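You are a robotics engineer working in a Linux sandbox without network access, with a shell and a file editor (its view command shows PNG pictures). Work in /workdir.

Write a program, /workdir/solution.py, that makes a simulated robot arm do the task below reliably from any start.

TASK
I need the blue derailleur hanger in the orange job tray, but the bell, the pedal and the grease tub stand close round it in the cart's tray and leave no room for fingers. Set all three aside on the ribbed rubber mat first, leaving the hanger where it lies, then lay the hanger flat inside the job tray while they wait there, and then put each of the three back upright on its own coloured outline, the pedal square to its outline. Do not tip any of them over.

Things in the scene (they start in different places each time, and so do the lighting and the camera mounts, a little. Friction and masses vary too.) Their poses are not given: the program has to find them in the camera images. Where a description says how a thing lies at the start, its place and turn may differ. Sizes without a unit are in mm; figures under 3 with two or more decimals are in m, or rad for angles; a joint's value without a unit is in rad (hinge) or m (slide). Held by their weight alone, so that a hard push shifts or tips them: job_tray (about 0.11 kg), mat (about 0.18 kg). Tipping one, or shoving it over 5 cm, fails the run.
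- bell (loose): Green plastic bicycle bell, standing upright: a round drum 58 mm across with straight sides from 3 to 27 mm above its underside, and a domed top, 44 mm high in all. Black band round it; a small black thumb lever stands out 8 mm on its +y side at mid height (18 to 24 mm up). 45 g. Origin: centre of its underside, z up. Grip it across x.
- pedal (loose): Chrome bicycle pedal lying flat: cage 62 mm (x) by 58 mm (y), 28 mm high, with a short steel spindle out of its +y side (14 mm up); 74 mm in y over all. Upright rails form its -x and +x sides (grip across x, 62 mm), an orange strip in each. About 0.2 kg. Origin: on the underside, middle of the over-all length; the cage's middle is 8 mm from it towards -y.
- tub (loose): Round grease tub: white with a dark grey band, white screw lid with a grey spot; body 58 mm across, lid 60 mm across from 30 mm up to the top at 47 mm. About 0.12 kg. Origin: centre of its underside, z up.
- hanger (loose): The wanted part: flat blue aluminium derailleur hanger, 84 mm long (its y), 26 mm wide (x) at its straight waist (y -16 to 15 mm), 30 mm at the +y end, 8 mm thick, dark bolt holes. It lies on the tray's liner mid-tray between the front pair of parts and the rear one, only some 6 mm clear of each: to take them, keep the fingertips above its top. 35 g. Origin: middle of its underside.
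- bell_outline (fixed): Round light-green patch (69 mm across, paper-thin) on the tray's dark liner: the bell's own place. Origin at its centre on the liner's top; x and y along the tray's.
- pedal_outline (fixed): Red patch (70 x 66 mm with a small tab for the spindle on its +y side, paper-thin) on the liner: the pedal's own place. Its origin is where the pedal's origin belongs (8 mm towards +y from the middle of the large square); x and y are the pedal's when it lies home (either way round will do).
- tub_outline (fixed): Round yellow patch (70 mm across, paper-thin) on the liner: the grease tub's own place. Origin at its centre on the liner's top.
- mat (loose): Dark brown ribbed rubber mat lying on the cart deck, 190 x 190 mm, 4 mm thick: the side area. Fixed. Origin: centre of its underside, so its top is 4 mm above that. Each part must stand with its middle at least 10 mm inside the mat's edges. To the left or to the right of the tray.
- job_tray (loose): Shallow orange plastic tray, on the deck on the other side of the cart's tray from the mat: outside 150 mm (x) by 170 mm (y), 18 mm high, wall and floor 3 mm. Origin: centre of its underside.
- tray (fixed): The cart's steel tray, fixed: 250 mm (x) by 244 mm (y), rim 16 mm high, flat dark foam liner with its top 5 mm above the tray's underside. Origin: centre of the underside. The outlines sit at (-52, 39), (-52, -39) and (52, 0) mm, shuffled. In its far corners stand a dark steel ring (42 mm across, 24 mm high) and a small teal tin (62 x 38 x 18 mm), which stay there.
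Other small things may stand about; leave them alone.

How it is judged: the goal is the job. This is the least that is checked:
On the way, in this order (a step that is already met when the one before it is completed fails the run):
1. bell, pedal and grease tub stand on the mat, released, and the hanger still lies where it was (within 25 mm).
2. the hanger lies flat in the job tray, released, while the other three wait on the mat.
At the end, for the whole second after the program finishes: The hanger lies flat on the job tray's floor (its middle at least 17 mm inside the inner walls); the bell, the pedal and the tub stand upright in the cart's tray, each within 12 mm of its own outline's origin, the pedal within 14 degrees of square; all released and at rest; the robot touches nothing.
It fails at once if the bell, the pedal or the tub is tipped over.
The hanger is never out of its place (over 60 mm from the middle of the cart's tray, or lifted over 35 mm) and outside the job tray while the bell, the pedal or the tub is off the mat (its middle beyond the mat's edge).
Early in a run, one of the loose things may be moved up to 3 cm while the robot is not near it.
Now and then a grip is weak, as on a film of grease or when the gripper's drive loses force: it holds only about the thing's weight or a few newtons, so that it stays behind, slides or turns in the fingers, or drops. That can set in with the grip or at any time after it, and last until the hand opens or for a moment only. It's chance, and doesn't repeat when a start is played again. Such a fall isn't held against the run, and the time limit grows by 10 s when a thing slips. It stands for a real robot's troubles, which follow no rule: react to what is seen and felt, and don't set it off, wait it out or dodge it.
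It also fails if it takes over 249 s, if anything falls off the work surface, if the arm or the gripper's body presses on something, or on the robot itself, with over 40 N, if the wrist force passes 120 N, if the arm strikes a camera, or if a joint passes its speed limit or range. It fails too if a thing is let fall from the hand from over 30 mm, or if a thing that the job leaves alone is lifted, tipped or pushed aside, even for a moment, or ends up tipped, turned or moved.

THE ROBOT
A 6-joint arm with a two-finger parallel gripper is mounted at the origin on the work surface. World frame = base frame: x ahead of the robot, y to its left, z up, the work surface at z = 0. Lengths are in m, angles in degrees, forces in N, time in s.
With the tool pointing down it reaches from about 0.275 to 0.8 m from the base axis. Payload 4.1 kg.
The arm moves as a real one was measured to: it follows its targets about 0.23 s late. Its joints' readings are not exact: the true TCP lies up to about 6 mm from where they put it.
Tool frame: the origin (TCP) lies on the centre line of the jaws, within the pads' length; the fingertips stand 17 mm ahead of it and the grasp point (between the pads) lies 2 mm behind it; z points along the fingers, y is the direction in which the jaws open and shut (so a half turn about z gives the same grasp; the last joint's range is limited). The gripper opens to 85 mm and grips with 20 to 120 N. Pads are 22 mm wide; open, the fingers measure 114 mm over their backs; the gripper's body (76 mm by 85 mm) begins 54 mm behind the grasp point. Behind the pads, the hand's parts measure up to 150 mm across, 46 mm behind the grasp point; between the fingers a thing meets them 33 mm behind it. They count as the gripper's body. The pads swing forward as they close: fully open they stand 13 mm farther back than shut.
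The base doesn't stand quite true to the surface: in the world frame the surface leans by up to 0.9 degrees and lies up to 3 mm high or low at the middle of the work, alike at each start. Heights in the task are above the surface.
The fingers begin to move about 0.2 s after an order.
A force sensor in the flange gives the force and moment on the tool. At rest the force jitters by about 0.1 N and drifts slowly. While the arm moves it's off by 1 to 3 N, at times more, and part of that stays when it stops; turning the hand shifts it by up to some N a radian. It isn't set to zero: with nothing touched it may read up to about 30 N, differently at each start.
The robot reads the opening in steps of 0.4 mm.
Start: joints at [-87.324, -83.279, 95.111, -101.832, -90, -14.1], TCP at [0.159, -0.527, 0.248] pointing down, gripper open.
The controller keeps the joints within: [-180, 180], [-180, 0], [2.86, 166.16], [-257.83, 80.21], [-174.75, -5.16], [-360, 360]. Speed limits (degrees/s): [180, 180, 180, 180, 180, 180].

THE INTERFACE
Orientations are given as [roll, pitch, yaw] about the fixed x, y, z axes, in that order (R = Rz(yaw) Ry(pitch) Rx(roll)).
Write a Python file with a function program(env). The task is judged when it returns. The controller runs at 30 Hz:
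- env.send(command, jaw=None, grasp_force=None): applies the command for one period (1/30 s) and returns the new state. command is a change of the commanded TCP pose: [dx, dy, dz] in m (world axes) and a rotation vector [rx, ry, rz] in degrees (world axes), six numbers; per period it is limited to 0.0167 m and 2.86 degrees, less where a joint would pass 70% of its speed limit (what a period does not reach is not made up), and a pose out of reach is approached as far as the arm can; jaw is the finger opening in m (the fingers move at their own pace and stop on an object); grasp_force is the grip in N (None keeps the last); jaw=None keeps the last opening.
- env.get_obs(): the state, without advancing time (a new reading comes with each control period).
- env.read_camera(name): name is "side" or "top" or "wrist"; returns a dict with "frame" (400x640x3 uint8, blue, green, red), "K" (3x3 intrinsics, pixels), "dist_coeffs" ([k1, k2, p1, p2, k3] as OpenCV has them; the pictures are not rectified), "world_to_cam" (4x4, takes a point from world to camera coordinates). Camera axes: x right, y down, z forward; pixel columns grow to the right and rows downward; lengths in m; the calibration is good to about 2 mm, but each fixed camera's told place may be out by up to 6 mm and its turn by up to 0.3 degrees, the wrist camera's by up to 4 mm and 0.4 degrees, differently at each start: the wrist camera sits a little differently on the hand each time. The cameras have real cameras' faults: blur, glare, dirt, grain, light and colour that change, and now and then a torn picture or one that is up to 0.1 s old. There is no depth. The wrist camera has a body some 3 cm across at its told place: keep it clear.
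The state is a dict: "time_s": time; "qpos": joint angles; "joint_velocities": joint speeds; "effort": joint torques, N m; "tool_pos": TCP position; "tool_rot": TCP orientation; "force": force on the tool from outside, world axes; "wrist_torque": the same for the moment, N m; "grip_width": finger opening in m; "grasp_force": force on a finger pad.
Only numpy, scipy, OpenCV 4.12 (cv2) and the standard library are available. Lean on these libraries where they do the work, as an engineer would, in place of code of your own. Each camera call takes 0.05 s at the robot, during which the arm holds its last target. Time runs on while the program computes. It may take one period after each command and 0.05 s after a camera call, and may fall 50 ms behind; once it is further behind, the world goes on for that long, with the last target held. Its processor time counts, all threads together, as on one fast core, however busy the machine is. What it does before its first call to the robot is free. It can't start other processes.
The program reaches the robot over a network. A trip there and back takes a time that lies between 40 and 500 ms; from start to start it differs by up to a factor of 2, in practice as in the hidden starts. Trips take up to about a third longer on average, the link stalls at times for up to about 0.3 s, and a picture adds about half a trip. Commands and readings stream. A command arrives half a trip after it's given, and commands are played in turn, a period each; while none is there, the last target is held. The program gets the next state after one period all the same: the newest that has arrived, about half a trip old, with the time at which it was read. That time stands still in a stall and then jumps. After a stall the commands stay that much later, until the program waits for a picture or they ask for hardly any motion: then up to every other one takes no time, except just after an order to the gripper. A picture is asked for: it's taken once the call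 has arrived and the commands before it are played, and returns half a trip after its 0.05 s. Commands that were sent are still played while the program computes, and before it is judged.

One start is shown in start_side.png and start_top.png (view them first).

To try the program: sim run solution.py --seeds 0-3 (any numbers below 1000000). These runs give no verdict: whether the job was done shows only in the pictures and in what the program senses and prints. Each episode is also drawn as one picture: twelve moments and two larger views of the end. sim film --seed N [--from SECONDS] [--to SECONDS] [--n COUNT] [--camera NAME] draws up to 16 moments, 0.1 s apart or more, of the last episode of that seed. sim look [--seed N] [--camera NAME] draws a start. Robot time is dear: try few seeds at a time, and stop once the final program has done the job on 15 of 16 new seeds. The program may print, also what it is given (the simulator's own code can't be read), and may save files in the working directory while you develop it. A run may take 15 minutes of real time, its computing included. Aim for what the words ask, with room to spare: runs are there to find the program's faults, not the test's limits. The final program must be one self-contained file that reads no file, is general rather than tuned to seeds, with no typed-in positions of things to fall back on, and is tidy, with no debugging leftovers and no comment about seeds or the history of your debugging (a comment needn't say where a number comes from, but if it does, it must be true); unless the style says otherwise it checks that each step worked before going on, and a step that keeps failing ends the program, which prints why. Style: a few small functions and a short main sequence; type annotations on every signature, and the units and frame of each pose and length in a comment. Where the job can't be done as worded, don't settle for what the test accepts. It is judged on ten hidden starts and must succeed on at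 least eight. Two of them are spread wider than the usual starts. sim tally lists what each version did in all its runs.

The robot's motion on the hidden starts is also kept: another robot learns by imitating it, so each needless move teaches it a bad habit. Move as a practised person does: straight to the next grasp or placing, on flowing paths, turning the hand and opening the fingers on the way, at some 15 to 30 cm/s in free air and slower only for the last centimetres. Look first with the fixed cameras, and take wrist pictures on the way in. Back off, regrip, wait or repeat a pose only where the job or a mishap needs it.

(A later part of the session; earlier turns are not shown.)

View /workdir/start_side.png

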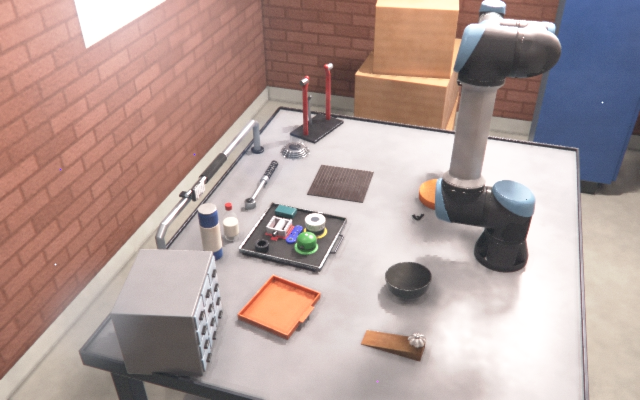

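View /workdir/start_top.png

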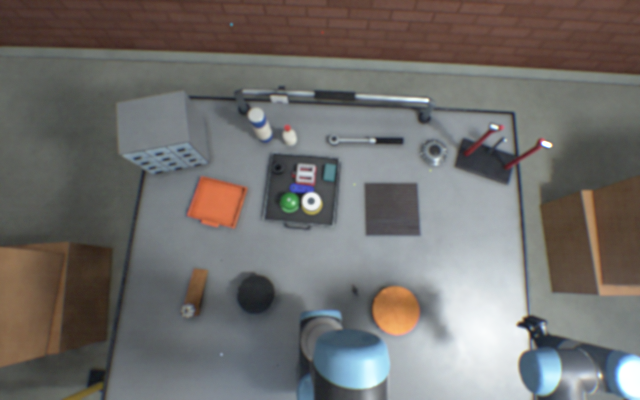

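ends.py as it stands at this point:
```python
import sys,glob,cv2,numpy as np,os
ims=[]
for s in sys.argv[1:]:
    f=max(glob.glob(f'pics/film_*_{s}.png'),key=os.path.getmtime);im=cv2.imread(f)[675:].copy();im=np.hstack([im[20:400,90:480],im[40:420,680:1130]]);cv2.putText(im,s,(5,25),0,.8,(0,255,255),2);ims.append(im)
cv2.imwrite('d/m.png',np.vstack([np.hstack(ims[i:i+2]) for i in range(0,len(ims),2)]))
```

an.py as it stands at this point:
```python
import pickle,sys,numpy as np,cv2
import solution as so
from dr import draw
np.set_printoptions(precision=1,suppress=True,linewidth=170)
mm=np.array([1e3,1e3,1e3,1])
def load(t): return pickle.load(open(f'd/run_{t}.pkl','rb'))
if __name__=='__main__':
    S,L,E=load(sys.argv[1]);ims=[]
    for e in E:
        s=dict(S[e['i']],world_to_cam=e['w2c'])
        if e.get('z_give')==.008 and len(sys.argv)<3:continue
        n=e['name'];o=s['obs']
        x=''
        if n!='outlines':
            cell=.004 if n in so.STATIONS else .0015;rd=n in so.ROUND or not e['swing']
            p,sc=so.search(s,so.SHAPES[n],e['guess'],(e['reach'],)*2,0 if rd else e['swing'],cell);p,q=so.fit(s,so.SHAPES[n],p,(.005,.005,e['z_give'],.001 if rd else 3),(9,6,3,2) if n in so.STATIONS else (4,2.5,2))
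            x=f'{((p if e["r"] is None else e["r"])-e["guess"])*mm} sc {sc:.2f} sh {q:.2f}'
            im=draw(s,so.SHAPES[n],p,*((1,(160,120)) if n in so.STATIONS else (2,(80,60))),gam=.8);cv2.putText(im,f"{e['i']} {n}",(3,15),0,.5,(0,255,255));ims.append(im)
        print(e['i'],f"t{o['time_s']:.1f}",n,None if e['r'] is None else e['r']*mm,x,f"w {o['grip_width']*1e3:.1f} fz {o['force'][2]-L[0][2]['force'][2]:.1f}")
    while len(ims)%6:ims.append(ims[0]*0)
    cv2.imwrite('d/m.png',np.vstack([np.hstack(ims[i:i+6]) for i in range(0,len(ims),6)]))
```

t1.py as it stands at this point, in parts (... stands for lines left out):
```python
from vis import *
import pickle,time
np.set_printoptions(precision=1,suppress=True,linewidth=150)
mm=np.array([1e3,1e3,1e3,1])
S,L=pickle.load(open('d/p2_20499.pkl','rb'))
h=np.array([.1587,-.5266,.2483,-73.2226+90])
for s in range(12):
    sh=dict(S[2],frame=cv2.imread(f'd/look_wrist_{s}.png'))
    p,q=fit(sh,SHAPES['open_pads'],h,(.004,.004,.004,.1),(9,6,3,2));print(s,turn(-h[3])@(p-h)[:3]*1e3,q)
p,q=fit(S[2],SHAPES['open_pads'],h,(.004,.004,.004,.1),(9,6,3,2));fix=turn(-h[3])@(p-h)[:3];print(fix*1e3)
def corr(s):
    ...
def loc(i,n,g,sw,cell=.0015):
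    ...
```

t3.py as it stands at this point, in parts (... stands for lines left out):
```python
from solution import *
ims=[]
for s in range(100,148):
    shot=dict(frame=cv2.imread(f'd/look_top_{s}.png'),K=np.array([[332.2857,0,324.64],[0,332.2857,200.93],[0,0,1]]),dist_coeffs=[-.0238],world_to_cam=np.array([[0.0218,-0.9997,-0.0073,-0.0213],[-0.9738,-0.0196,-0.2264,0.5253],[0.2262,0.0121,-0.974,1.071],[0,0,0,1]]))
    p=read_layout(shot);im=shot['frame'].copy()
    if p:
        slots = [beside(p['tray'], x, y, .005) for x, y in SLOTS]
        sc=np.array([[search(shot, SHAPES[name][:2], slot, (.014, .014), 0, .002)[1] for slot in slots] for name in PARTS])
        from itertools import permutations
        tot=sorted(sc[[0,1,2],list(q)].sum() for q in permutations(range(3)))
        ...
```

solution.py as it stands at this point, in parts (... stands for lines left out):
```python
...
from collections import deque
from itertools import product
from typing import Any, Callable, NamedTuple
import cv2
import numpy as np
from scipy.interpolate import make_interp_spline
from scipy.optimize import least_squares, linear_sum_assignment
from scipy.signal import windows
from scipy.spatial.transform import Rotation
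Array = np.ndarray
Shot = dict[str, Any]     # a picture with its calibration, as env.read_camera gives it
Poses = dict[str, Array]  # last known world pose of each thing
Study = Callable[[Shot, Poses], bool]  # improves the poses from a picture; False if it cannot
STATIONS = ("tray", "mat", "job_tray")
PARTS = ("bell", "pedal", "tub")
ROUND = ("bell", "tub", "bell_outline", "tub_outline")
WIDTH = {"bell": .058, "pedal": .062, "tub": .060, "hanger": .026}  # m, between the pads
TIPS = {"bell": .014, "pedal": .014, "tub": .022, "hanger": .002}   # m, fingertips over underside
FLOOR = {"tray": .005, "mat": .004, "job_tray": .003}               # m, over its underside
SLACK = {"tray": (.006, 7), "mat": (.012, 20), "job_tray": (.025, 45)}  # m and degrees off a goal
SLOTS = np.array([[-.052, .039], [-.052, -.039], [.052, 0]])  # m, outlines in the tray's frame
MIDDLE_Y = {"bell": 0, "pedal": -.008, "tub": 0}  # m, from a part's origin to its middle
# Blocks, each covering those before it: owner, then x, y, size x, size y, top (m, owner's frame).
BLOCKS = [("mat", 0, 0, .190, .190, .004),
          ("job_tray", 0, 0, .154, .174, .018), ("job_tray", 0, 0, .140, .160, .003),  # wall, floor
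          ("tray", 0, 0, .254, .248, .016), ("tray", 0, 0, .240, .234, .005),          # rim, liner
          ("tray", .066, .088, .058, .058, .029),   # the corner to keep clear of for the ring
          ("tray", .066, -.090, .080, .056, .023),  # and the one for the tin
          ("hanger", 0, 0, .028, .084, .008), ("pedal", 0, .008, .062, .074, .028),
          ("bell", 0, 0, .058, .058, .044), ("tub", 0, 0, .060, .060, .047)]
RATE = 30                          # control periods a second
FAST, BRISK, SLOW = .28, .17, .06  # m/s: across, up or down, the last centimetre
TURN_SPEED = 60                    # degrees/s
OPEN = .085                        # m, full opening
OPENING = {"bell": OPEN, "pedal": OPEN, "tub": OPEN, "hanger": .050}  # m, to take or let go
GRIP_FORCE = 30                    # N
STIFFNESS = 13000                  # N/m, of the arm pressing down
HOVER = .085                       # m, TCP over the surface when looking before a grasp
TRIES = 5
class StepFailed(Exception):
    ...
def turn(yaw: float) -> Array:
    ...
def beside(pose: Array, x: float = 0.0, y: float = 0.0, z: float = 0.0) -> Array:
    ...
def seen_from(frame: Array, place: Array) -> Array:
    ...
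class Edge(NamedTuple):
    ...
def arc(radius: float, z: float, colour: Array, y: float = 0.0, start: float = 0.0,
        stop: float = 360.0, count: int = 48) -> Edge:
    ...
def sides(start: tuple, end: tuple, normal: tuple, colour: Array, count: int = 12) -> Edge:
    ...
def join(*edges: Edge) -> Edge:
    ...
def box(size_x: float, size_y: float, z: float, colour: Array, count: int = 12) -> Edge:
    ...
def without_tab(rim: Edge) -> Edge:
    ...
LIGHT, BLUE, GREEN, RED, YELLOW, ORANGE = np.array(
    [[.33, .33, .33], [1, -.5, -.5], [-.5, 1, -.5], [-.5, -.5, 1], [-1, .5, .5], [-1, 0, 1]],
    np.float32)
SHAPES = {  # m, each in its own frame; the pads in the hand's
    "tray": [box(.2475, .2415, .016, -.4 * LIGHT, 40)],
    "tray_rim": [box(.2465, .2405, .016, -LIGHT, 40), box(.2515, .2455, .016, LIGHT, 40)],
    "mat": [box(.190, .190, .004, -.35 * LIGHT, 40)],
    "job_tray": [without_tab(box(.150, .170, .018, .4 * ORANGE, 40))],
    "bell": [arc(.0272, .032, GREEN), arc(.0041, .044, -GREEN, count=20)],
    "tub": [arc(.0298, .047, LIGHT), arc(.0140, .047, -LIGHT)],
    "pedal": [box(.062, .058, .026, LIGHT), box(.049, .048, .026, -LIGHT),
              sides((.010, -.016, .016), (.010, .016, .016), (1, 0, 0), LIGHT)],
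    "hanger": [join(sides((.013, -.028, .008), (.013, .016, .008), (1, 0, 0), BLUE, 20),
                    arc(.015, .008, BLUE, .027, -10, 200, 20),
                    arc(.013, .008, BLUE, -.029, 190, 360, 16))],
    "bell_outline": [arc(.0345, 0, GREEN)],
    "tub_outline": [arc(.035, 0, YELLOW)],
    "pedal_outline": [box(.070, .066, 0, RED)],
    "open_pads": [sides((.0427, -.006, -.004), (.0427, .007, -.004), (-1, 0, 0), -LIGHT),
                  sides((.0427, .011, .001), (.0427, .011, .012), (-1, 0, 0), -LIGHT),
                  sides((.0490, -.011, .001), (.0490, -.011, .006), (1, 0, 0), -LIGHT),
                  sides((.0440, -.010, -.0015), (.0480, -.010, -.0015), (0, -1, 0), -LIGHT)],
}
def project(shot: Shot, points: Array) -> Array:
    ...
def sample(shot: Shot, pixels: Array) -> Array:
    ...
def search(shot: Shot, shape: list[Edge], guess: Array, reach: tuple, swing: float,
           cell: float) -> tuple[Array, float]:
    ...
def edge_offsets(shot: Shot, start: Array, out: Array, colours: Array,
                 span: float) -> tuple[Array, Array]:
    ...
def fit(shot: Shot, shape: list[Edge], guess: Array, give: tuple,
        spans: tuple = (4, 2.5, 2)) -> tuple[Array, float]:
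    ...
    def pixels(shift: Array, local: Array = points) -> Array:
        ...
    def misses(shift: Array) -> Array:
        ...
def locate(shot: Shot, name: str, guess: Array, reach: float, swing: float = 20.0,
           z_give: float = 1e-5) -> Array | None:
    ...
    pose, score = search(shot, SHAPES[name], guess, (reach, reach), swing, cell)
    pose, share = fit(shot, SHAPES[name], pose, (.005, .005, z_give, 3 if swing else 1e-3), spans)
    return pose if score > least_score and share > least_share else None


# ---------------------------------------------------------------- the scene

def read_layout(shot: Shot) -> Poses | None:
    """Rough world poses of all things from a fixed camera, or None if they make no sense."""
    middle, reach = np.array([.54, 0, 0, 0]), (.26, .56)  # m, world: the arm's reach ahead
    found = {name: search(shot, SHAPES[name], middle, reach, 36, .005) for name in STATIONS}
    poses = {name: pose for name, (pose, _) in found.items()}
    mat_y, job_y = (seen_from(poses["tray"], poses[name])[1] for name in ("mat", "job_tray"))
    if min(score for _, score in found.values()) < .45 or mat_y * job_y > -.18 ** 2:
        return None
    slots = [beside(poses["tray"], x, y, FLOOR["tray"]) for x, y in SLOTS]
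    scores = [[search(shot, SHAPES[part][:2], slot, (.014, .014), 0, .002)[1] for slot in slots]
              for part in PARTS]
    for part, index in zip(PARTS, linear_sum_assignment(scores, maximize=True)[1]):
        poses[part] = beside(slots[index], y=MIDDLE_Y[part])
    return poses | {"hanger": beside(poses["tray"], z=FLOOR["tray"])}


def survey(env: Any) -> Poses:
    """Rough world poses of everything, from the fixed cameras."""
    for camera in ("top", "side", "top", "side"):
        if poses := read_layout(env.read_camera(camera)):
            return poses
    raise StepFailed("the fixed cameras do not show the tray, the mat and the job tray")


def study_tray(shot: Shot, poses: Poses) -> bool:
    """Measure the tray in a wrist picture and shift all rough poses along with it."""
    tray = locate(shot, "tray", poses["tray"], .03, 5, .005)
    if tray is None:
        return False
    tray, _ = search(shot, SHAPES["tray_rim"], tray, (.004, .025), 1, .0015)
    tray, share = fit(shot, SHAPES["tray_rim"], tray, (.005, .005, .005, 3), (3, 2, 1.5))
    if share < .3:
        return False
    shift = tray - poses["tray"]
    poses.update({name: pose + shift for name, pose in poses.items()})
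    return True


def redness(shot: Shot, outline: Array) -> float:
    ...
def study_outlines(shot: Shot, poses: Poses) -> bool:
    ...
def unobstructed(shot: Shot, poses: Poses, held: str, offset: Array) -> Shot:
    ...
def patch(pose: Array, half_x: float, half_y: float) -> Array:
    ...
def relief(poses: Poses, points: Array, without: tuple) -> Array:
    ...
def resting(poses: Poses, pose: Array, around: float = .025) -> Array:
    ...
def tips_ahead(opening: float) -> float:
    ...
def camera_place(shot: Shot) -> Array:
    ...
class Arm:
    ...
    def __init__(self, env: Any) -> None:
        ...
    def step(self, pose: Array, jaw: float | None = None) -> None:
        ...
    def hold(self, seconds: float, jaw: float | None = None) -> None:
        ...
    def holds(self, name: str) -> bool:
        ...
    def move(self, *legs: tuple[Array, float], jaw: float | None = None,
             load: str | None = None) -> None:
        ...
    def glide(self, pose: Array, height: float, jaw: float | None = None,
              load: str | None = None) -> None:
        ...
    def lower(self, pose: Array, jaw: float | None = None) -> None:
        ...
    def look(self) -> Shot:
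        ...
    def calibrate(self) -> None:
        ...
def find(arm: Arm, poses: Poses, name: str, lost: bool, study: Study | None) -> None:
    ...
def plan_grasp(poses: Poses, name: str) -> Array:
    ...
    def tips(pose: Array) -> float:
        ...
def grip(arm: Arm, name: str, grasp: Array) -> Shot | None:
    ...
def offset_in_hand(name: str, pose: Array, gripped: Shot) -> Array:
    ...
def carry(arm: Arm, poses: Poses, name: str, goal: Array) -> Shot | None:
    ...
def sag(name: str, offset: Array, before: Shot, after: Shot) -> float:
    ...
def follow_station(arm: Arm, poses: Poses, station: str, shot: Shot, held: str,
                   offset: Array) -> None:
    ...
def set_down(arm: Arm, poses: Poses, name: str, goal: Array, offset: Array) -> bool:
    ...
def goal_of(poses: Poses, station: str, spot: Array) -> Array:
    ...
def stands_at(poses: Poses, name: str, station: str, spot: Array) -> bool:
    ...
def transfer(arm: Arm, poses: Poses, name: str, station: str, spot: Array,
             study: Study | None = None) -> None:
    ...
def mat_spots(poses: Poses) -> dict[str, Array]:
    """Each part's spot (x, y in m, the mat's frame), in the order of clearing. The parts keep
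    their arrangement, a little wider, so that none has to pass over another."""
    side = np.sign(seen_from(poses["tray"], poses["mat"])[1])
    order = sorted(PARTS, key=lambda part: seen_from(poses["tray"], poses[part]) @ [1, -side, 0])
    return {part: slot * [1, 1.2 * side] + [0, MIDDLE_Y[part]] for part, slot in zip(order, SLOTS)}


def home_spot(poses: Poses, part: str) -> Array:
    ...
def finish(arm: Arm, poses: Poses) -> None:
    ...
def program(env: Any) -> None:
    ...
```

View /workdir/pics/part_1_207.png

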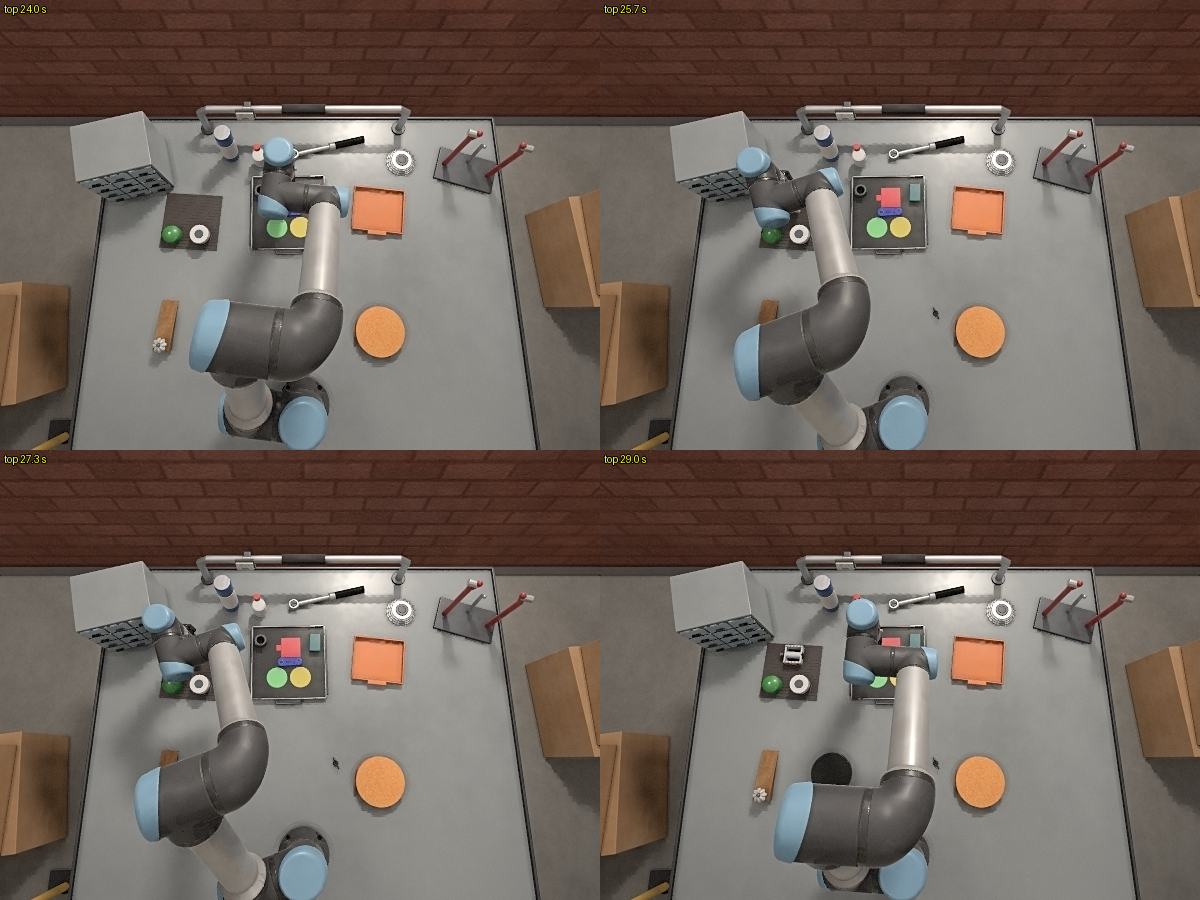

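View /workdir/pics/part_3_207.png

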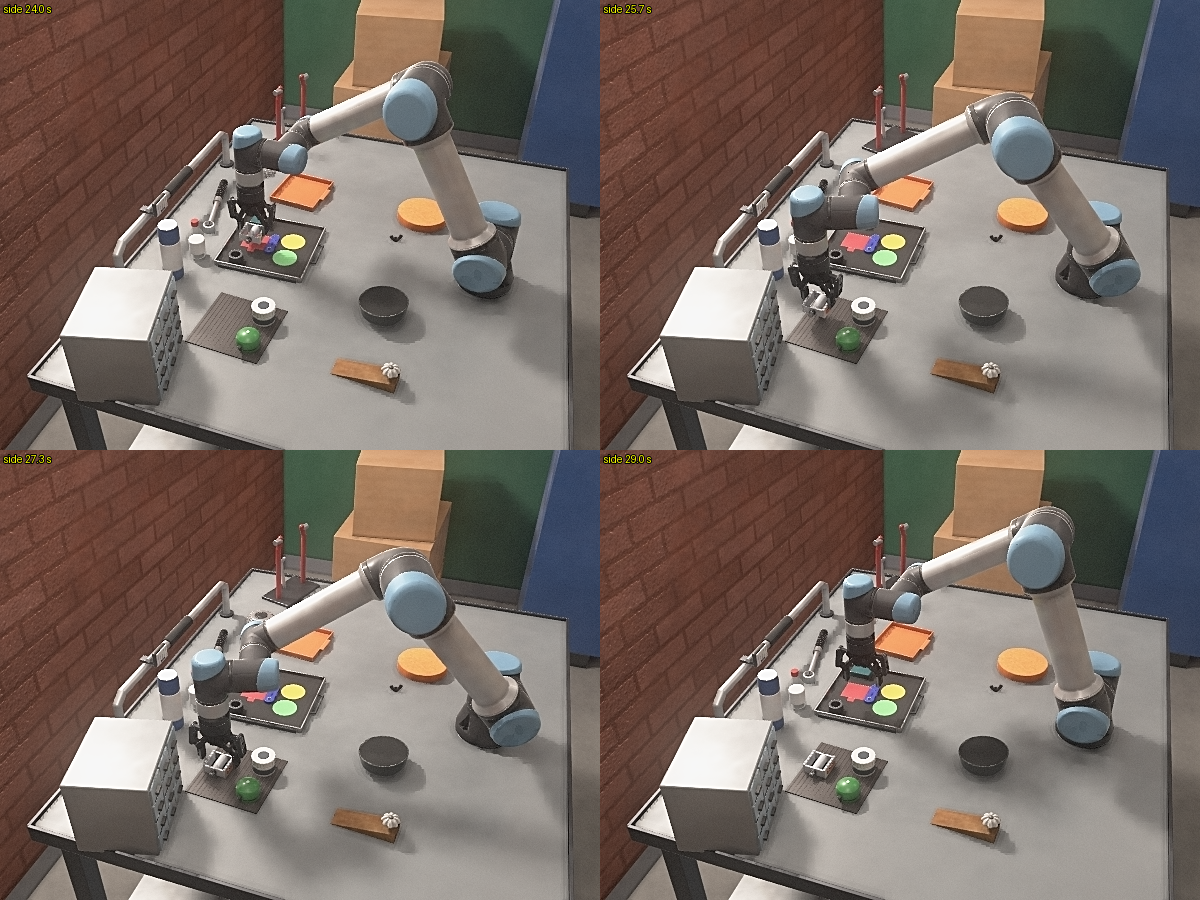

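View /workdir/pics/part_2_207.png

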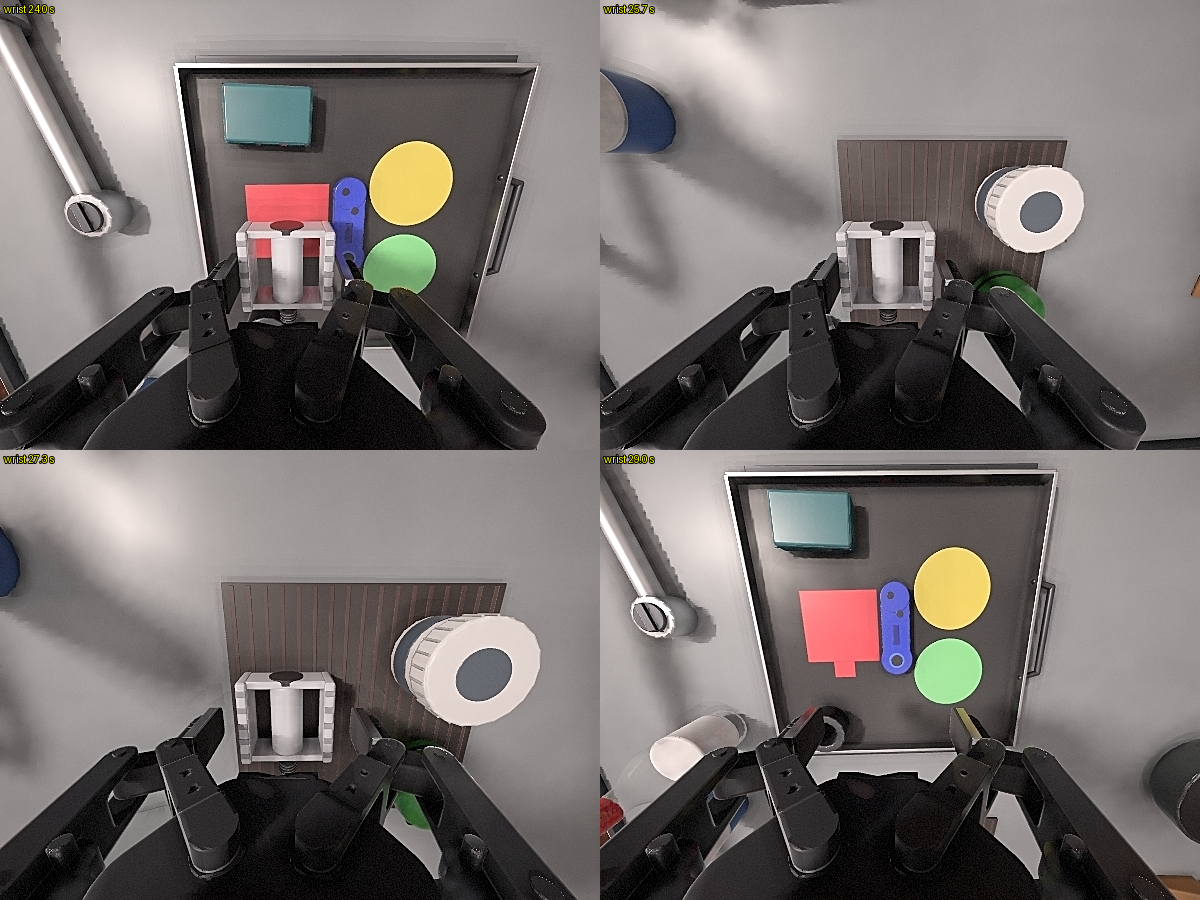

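```bash
cd /workdir; python3 - <<'E'
s=open('solution.py').read()
def rep(a,b):
    global s
    assert s.count(a)==1,(s.count(a),a); s=s.replace(a,b)
rep('''    return {part: slot * [1, 1.2 * side] + [0, MIDDLE_Y[part]] for part, slot in zip(order, SLOTS)}
''','''    spots = MAT_SPOTS * [1, side]
    return {part: spot + [0, MIDDLE_Y[part]] for part, spot in zip(order, spots)}
''')
rep('''The parts keep
    their arrangement, a little wider, so that none has to pass over another."""''','''The parts keep
    roughly their arrangement, so that one seldom has to pass over another."""''')
rep('''MIDDLE_Y = {''','''MAT_SPOTS = np.array([[-.052, .047], [-.052, -.047], [.052, -.03]])  # m, mat's frame, tray at -y
MIDDLE_Y = {''')
open('solution.py','w').write(s)
E
awk 'length>100{print FILENAME": "FNR}' solution.py; sim run solution.py --seeds 206,300-302 | grep -v drawn; sim run solution.py --seeds 303-306 | grep -v drawn; python3 ends.py 206 300 301 302 303 304 305 306
```

View /workdir/d/m.png

```text
seed 206: ran (63.63 s, 0.42 s of it while the program computed)
  peaks (forces smoothed over 0.04 s; joint_speed as a share of its limit): {'wrist_N': 9.43, 'joint_speed': 0.24}
  printed:
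    the bell stands 0.7 mm from the middle of its outline
    the pedal stands 0.8 mm from the middle of its outline
    the tub stands 0.4 mm from the middle of its outline
seed 300: ran (62.56 s, 0.3 s of it while the program computed)
  peaks (forces smoothed over 0.04 s; joint_speed as a share of its limit): {'wrist_N': 11.22, 'joint_speed': 0.26}
  printed:
    the bell stands 2.0 mm from the middle of its outline
    the pedal stands 1.6 mm from the middle of its outline
    the tub stands 1.0 mm from the middle of its outline
seed 301: ran (65.59 s, 0.33 s of it while the program computed)
  peaks (forces smoothed over 0.04 s; joint_speed as a share of its limit): {'wrist_N': 19.19, 'joint_speed': 0.23}
  printed:
    the bell stands 1.1 mm from the middle of its outline
    the pedal stands 0.7 mm from the middle of its outline
    the tub stands 0.4 mm from the middle of its outline
seed 302: ran (63.94 s, 0.51 s of it while the program computed)
  peaks (forces smoothed over 0.04 s; joint_speed as a share of its limit): {'wrist_N': 9.06, 'joint_speed': 0.22}
  printed:
    the bell stands 2.0 mm from the middle of its outline
    the pedal stands 0.6 mm from the middle of its outline
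    the tub stands 1.3 mm from the middle of its outline
4 run
seed 303: ran (3.45 s, 0.42 s of it while the program computed)
  peaks (forces smoothed over 0.04 s; joint_speed as a share of its limit): {'wrist_N': 0.04, 'joint_speed': 0.0}
  printed:
    stopped: the fixed cameras do not show the tray, the mat and the job tray
seed 304: ran (76.01 s, 0.42 s of it while the program computed)
  peaks (forces smoothed over 0.04 s; joint_speed as a share of its limit): {'wrist_N': 29.91, 'joint_speed': 0.23}
  printed:
    the grip on the tub is weak
    the grip on the tub is weak
    the grip on the tub is weak
    the bell stands 3.2 mm from the middle of its outline
    the pedal stands 0.6 mm from the middle of its outline
    the tub stands 3.6 mm from the middle of its outline
seed 305: ran (67.65 s, 0.54 s of it while the program computed)
  peaks (forces smoothed over 0.04 s; joint_speed as a share of its limit): {'wrist_N': 10.28, 'joint_speed': 0.24}
  printed:
    the grip on the pedal is weak
    the bell slipped out
    the bell stands 1.2 mm from the middle of its outline
    the pedal stands 0.9 mm from the middle of its outline
    the tub stands 1.4 mm from the middle of its outline
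seed 306: ran (72.18 s, 0.38 s of it while the program computed)
  peaks (forces smoothed over 0.04 s; joint_speed as a share of its limit): {'wrist_N': 8.61, 'joint_speed': 0.23}
  printed:
    the grip on the bell is weak
    the grip on the hanger is weak
    the grip on the bell is weak
    the bell stands 0.8 mm from the middle of its outline
    the pedal stands 0.6 mm from the middle of its outline
    the tub stands 1.1 mm from the middle of its outline
4 run
Traceback (most recent call last):
  File "/workdir/ends.py", line 4, in <module>
    f=max(glob.glob(f'pics/film_*_{s}.png'),key=os.path.getmtime);im=cv2.imread(f)[675:].copy();im=np.hstack([im[20:400,90:480],im[40:420,680:1130]]);cv2.putText(im,s,(5,25),0,.8,(0,255,255),2);ims.append(im)
ValueError: max() iterable argument is empty
```

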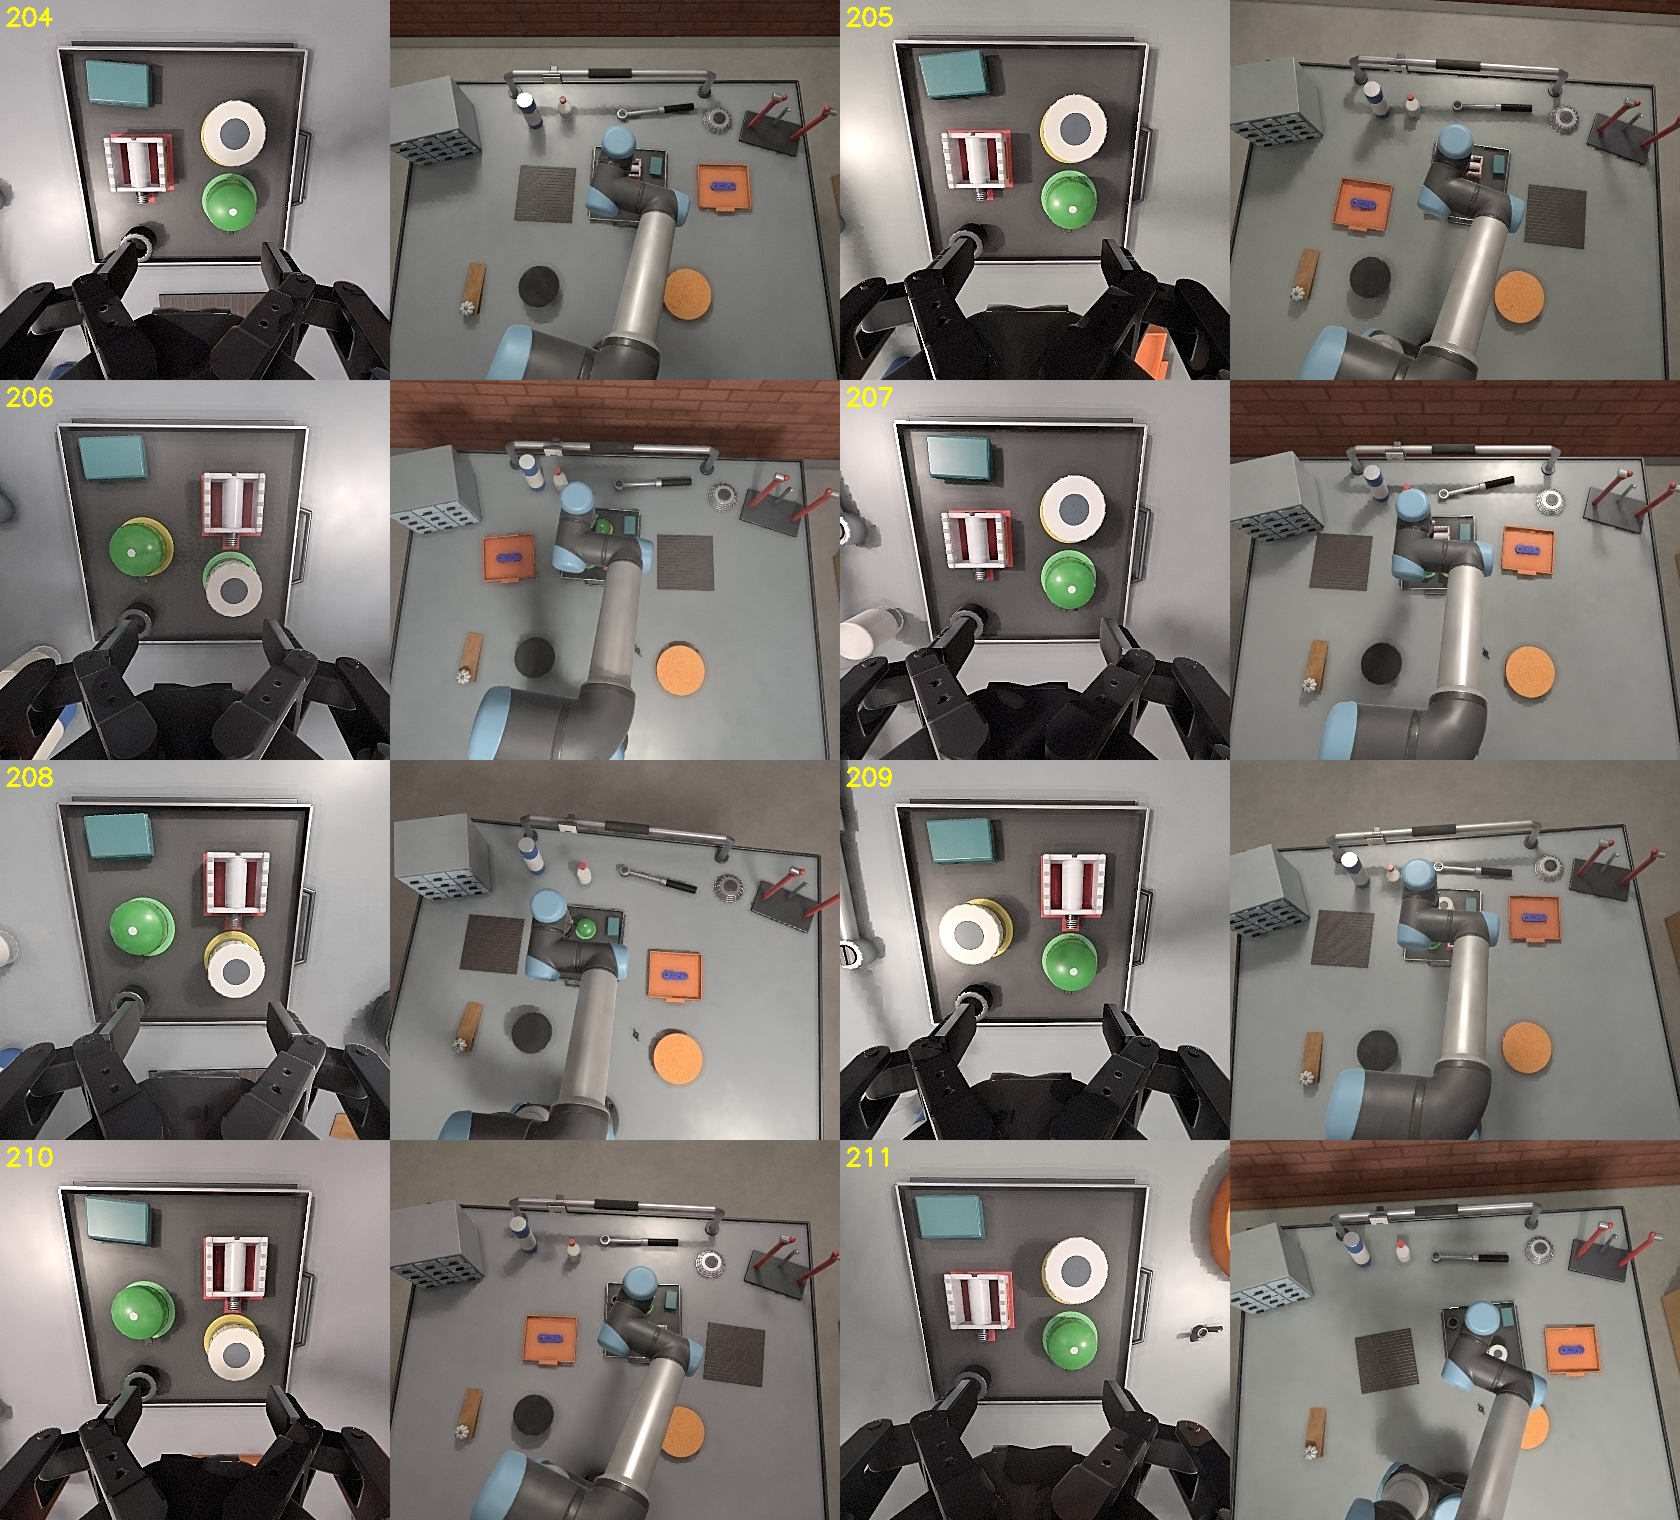

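```bash
cd /workdir; python3 ends.py 206 300 301 302 304 305 306 306; cp d/m.png d/m2.png; cat > p3.py <<'E'
import pickle
def program(env):
    pickle.dump([env.read_camera(n) for n in ('top','side','wrist')],open('d/s303.pkl','wb'))
E
sim run p3.py --seeds 303; python3 - <<'E'
from an import *
S=pickle.load(open('d/s303.pkl','rb'))
for s in S[:2]:
    for n in so.STATIONS:
        p,sc=so.search(s,so.SHAPES[n],np.array([.54,0,0,0]),(.26,.56),36,.005);print(n,p*mm,sc)
cv2.imwrite('d/m.png',cv2.resize(np.hstack([s['frame'] for s in S[:2]]),None,fx=1.5,fy=1.5))
E
```

View /workdir/d/m.png

View /workdir/d/m2.png

```text
seed 303: ran (2.55 s)
  peaks (forces smoothed over 0.04 s; joint_speed as a share of its limit): {'wrist_N': 0.04, 'joint_speed': 0.0}
1 run
tray [640.  -15.    0.   -2.4] 0.8801485300064087
mat [590. -45.   0.   6.] 0.6147825121879578
job_tray [ 580.  -325.     0.   -10.8] 0.9785208702087402
tray [655.  235.    0.   -4.8] 0.5938016772270203
mat [630. 290.   0.  -3.] 0.8993432521820068
job_tray [ 575.  -315.     0.   -10.8] 0.9485430717468262
```

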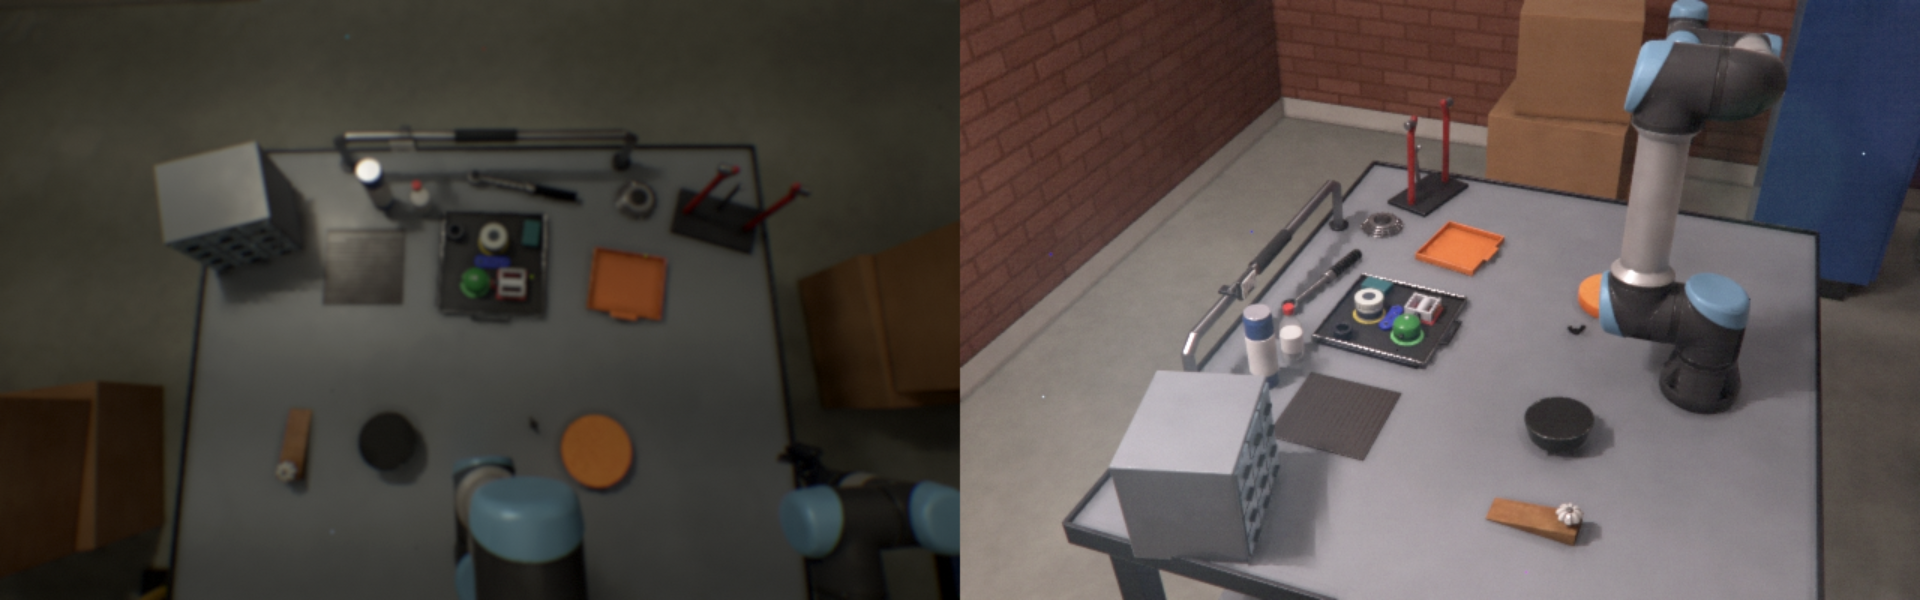

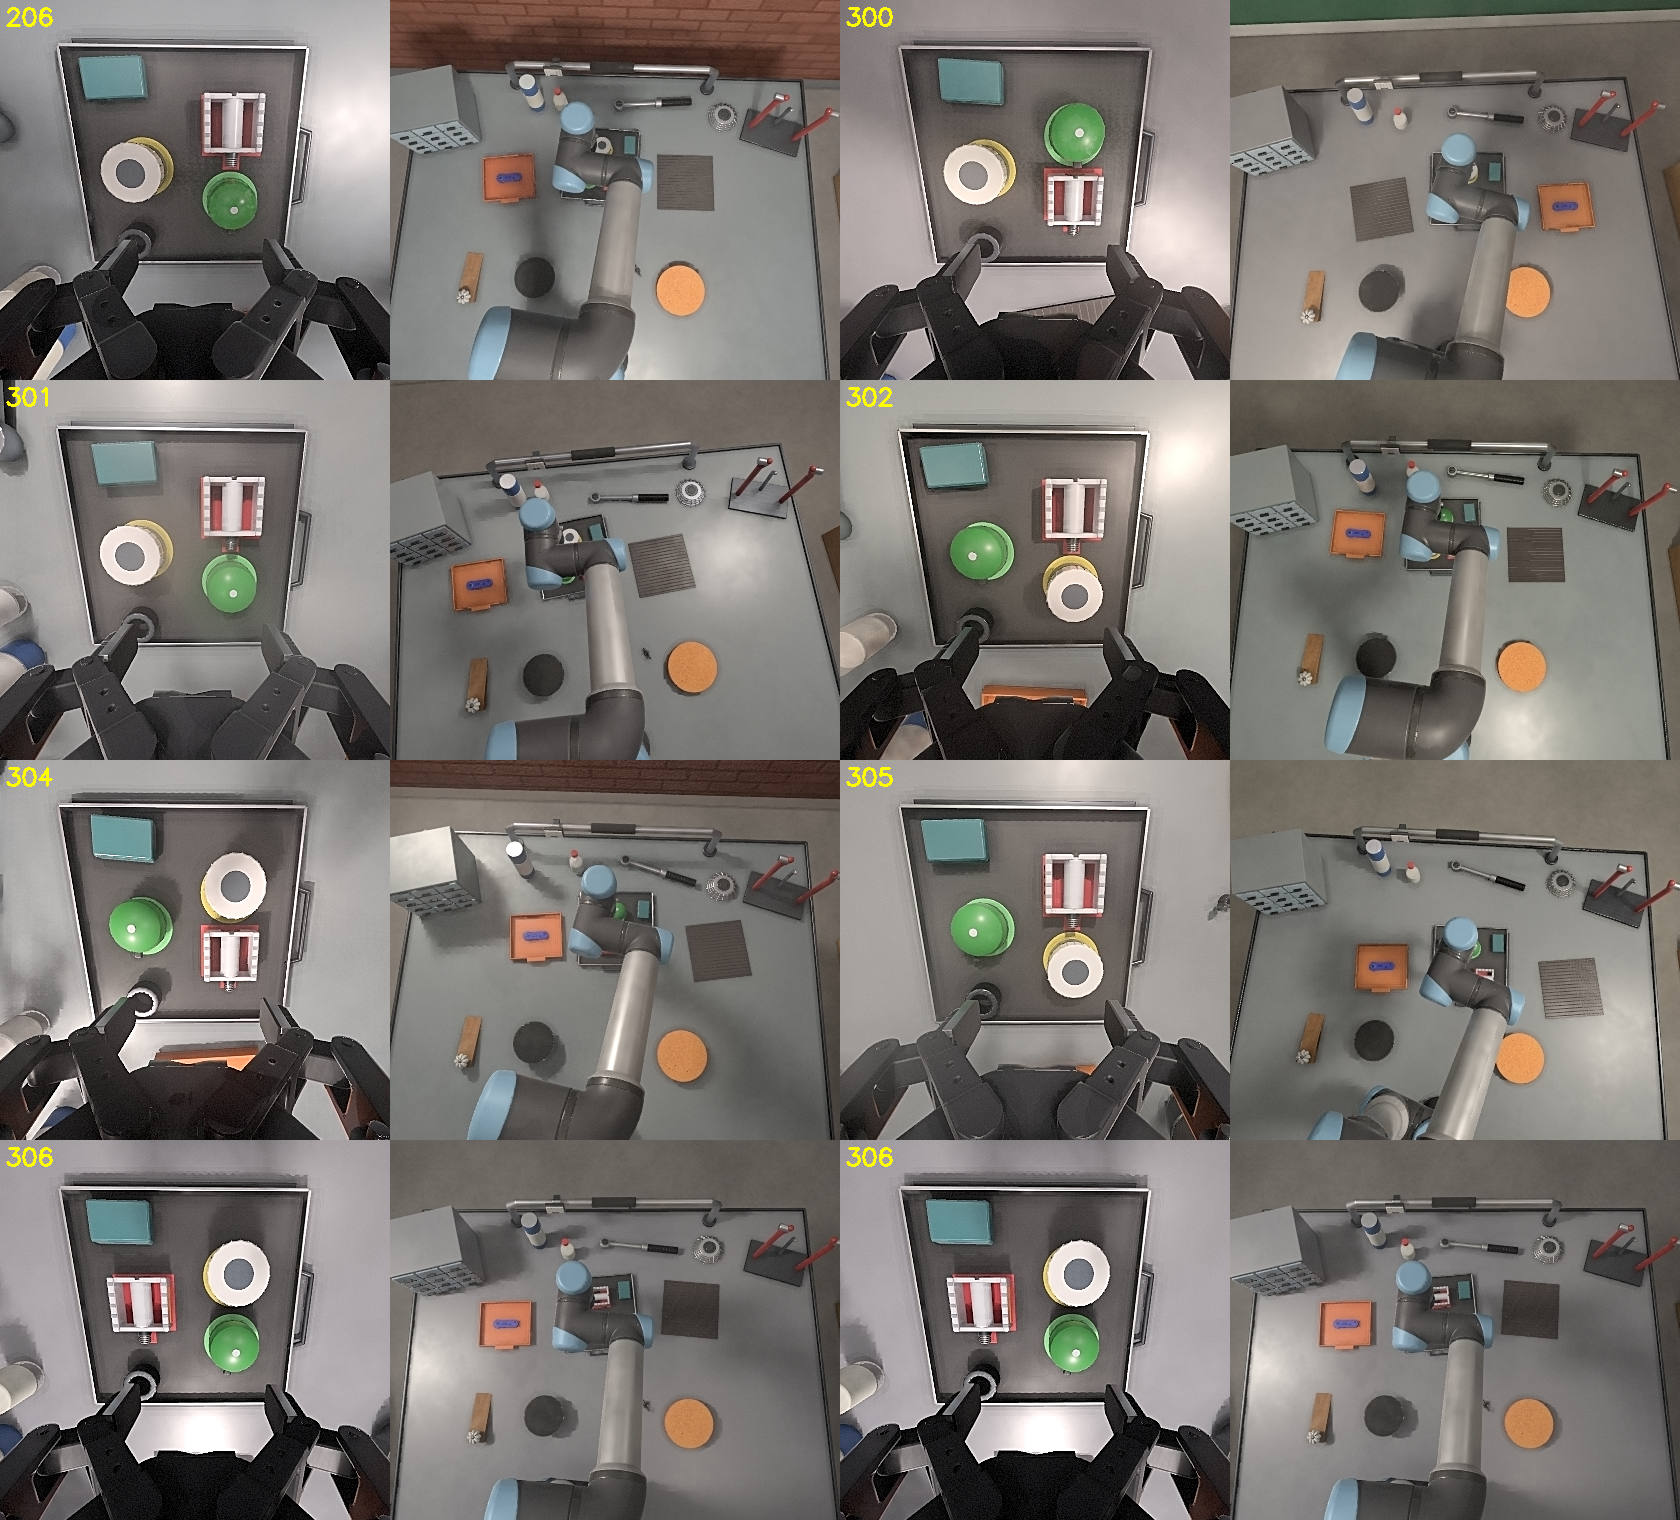

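```bash
cd /workdir; python3 - <<'E'
s=open('solution.py').read()
a=s.index("def read_layout");b=s.index("def study_tray")
s=s[:a]+'''def best_view(shots: list[Shot], name: str, guess: Array, reach: tuple) -> tuple[Array, Shot]:
    """Rough world pose of a station within `reach` (world x, y in m) of the world pose `guess`,
    and the picture that shows it best."""
    found = [(*search(shot, SHAPES[name], guess, reach, 36, .005), shot) for shot in shots]
    pose, score, shot = max(found, key=lambda result: result[1])
    if score < .4:
        raise StepFailed(f"the fixed cameras do not show the {name}")
    return pose, shot


def read_layout(shots: list[Shot]) -> Poses:
    """Rough world poses of all things. The job tray, the tray and the mat stand in a row across
    the robot's front, so each is looked for beyond the one before."""
    ahead = np.array([.53, 0, 0, 0])  # world pose: the middle of the arm's reach ahead
    job_tray, _ = best_view(shots, "job_tray", ahead, (.27, .58))
    onward = np.array([0, -.33 * np.sign(job_tray[1]), 0, 0])  # m, world
    tray, shot = best_view(shots, "tray", job_tray * [1, 1, 1, 0] + onward, (.22, .13))
    mat, _ = best_view(shots, "mat", tray * [1, 1, 1, 0] + onward, (.22, .11))
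    poses = {"tray": tray, "mat": mat, "job_tray": job_tray,
             "hanger": beside(tray, z=FLOOR["tray"])}
    slots = [beside(tray, x, y, FLOOR["tray"]) for x, y in SLOTS]
    scores = [[search(shot, SHAPES[part][:2], slot, (.014, .014), 0, .002)[1] for slot in slots]
              for part in PARTS]
    for part, index in zip(PARTS, linear_sum_assignment(scores, maximize=True)[1]):
        poses[part] = beside(slots[index], y=MIDDLE_Y[part])
    return poses


def survey(env: Any) -> Poses:
    """Rough world poses of everything from the fixed cameras, with a second look if need be."""
    shots = [env.read_camera(camera) for camera in ("top", "side")]
    try:
        return read_layout(shots)
    except StepFailed:
        return read_layout(shots + [env.read_camera(camera) for camera in ("top", "side")])


'''+s[b:]
open('solution.py','w').write(s)
E
sed -i 's/_SH\[0\]/_SH[0]/' wrap.py; cat solution.py wrap.py > dev.py; sim run dev.py --seeds 303,304 > d/o.txt &
cat > t3.py <<'E'
from an import *
from solution import *
S0=pickle.load(open('d/p2_20499.pkl','rb'))[0]
def show(t,shots):
    try:p=read_layout(shots)
    except StepFailed as e:print(t,e);return
    print(t,[(p[n]*mm)[[0,1,3]].round().tolist() for n in STATIONS],[int(np.argmin(np.linalg.norm(SLOTS-seen_from(p['tray'],p[n])[:2],axis=1))) for n in PARTS],[round(search(shots[0],SHAPES[n],p[n],(.01,.01),3,.005)[1],2) for n in STATIONS])
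S=pickle.load(open('d/s303.pkl','rb'));show('303 both',S[:2]);show('303 top',S[:1]);show('303 side',S[1:2])
show('0 top',S0[:1]);show('0 side',S0[1:2])
for s in range(1,12):
    show(f'{s} top ',[dict(S0[0],frame=cv2.imread(f'd/look_top_{s}.png'))]);show(f'{s} side',[dict(S0[1],frame=cv2.imread(f'd/look_side_{s}.png'))])
bad=0
for s in range(100,148):
    sh=dict(S0[0],frame=cv2.imread(f'd/look_top_{s}.png'));p=read_layout([sh])
    for n in STATIONS:
        q,_=search(sh,SHAPES[n],np.array([.54,0,0,0]),(.26,.56),36,.005)
        if np.linalg.norm((q-p[n])[:2])>.008:bad+=1;print(s,n,q,p[n])
print('disagreements',bad)
E
python3 t3.py; wait; cat d/o.txt
```

```text
303 both [[640.0, -15.0, -2.0], [630.0, 290.0, -3.0], [580.0, -325.0, -11.0]] [0, 1, 2] [0.88, 0.56, 0.98]
303 top [[640.0, -15.0, -2.0], [640.0, 295.0, 0.0], [580.0, -325.0, -11.0]] [0, 1, 2] [0.88, 0.61, 0.98]
303 side [[635.0, -15.0, -5.0], [630.0, 290.0, -3.0], [575.0, -315.0, -11.0]] [0, 1, 2] [0.6, 0.9, 0.95]
0 top [[500.0, -25.0, -7.0], [475.0, -325.0, -3.0], [440.0, 295.0, -11.0]] [1, 0, 2] [0.89, 0.96, 0.95]
0 side [[490.0, -15.0, -7.0], [470.0, -300.0, -3.0], [435.0, 310.0, -11.0]] [1, 0, 2] [0.93, 0.97, 0.97]
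1 top  [[555.0, 105.0, 14.0], [485.0, 385.0, 6.0], [555.0, -220.0, 14.0]] [0, 2, 1] [0.9, 0.94, 0.98]
1 side [[580.0, 105.0, 7.0], [545.0, 385.0, 0.0], [545.0, -195.0, 7.0]] [0, 2, 1] [0.89, 0.97, 0.94]
2 top  [[560.0, 15.0, -12.0], [580.0, 345.0, -3.0], [485.0, -280.0, -14.0]] [1, 2, 0] [0.91, 0.86, 0.97]
2 side [[545.0, 80.0, -10.0], [535.0, 380.0, 0.0], [500.0, -210.0, -11.0]] [1, 2, 0] [0.91, 0.97, 0.97]
3 top  [[595.0, 100.0, 5.0], [590.0, -185.0, 0.0], [580.0, 420.0, 7.0]] [2, 1, 0] [0.82, 0.96, 0.96]
3 side [[580.0, 70.0, 0.0], [580.0, -210.0, -3.0], [575.0, 400.0, 7.0]] [2, 1, 0] [0.91, 0.97, 0.97]
4 top  [[520.0, -0.0, -5.0], [455.0, -310.0, 0.0], [465.0, 295.0, 11.0]] [0, 2, 1] [0.92, 0.95, 0.98]
4 side [[530.0, -15.0, -5.0], [445.0, -315.0, -3.0], [490.0, 285.0, 7.0]] [0, 2, 1] [0.92, 0.97, 0.98]
5 top  [[585.0, -45.0, 0.0], [540.0, 240.0, 9.0], [550.0, -360.0, -7.0]] [1, 0, 2] [0.91, 0.92, 0.98]
5 side [[590.0, -45.0, -2.0], [550.0, 245.0, 6.0], [540.0, -340.0, -11.0]] [1, 0, 2] [0.88, 0.97, 0.9]
6 top  [[495.0, 100.0, 2.0], [465.0, 415.0, 9.0], [495.0, -210.0, 7.0]] [1, 2, 0] [0.9, 0.96, 0.97]
6 side [[515.0, 65.0, -2.0], [505.0, 375.0, 6.0], [500.0, -235.0, 4.0]] [1, 2, 0] [0.93, 0.97, 0.97]
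7 top  [[500.0, 75.0, -7.0], [475.0, 380.0, 0.0], [395.0, -240.0, 4.0]] [2, 1, 0] [0.92, 0.96, 0.98]
7 side [[510.0, 80.0, -2.0], [455.0, 385.0, 6.0], [435.0, -240.0, 11.0]] [2, 1, 0] [0.92, 0.96, 0.91]
8 top  [[535.0, -10.0, 7.0], [510.0, 285.0, 0.0], [515.0, -325.0, 0.0]] [1, 2, 0] [0.89, 0.96, 0.98]
8 side [[510.0, 20.0, 2.0], [505.0, 295.0, -3.0], [475.0, -300.0, -4.0]] [1, 2, 0] [0.75, 0.94, 0.96]
9 top  [[515.0, 30.0, -2.0], [450.0, -260.0, 3.0], [495.0, 360.0, -4.0]] [0, 1, 2] [0.9, 0.95, 0.93]
9 side [[520.0, 25.0, 0.0], [470.0, -255.0, 6.0], [475.0, 355.0, 0.0]] [0, 1, 2] [0.8, 0.96, 0.97]
10 top  [[585.0, 10.0, -7.0], [505.0, -275.0, -3.0], [530.0, 325.0, -11.0]] [1, 2, 0] [0.9, 0.95, 0.98]
10 side [[575.0, 60.0, -7.0], [505.0, -225.0, -3.0], [505.0, 355.0, -11.0]] [1, 2, 0] [0.84, 0.94, 0.95]
11 top  [[580.0, -20.0, -5.0], [540.0, 285.0, 6.0], [555.0, -330.0, 11.0]] [2, 0, 1] [0.77, 0.89, 0.92]
11 side [[540.0, 30.0, -5.0], [510.0, 335.0, 3.0], [510.0, -270.0, 11.0]] [2, 0, 1] [0.84, 0.96, 0.94]
disagreements 0
seed 303: ran (67.98 s, 0.99 s of it while the program computed)
  peaks (forces smoothed over 0.04 s; joint_speed as a share of its limit): {'wrist_N': 9.54, 'joint_speed': 0.24}
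  printed:
    the pedal slipped out
    the bell stands 0.4 mm from the middle of its outline
    the pedal stands 0.6 mm from the middle of its outline
    the tub stands 0.3 mm from the middle of its outline
    tag 296973
seed 304: ran (75.54 s, 0.63 s of it while the program computed)
  peaks (forces smoothed over 0.04 s; joint_speed as a share of its limit): {'wrist_N': 30.95, 'joint_speed': 0.23}
  printed:
    the bell slipped out
    the bell stands 3.9 mm from the middle of its outline
    the pedal stands 0.8 mm from the middle of its outline
    the tub stands 2.3 mm from the middle of its outline
    tag 232313
seed 303 drawn, picture: /workdir/pics/film_36_303.png
seed 304 drawn, picture: /workdir/pics/film_36_304.png
2 run
```

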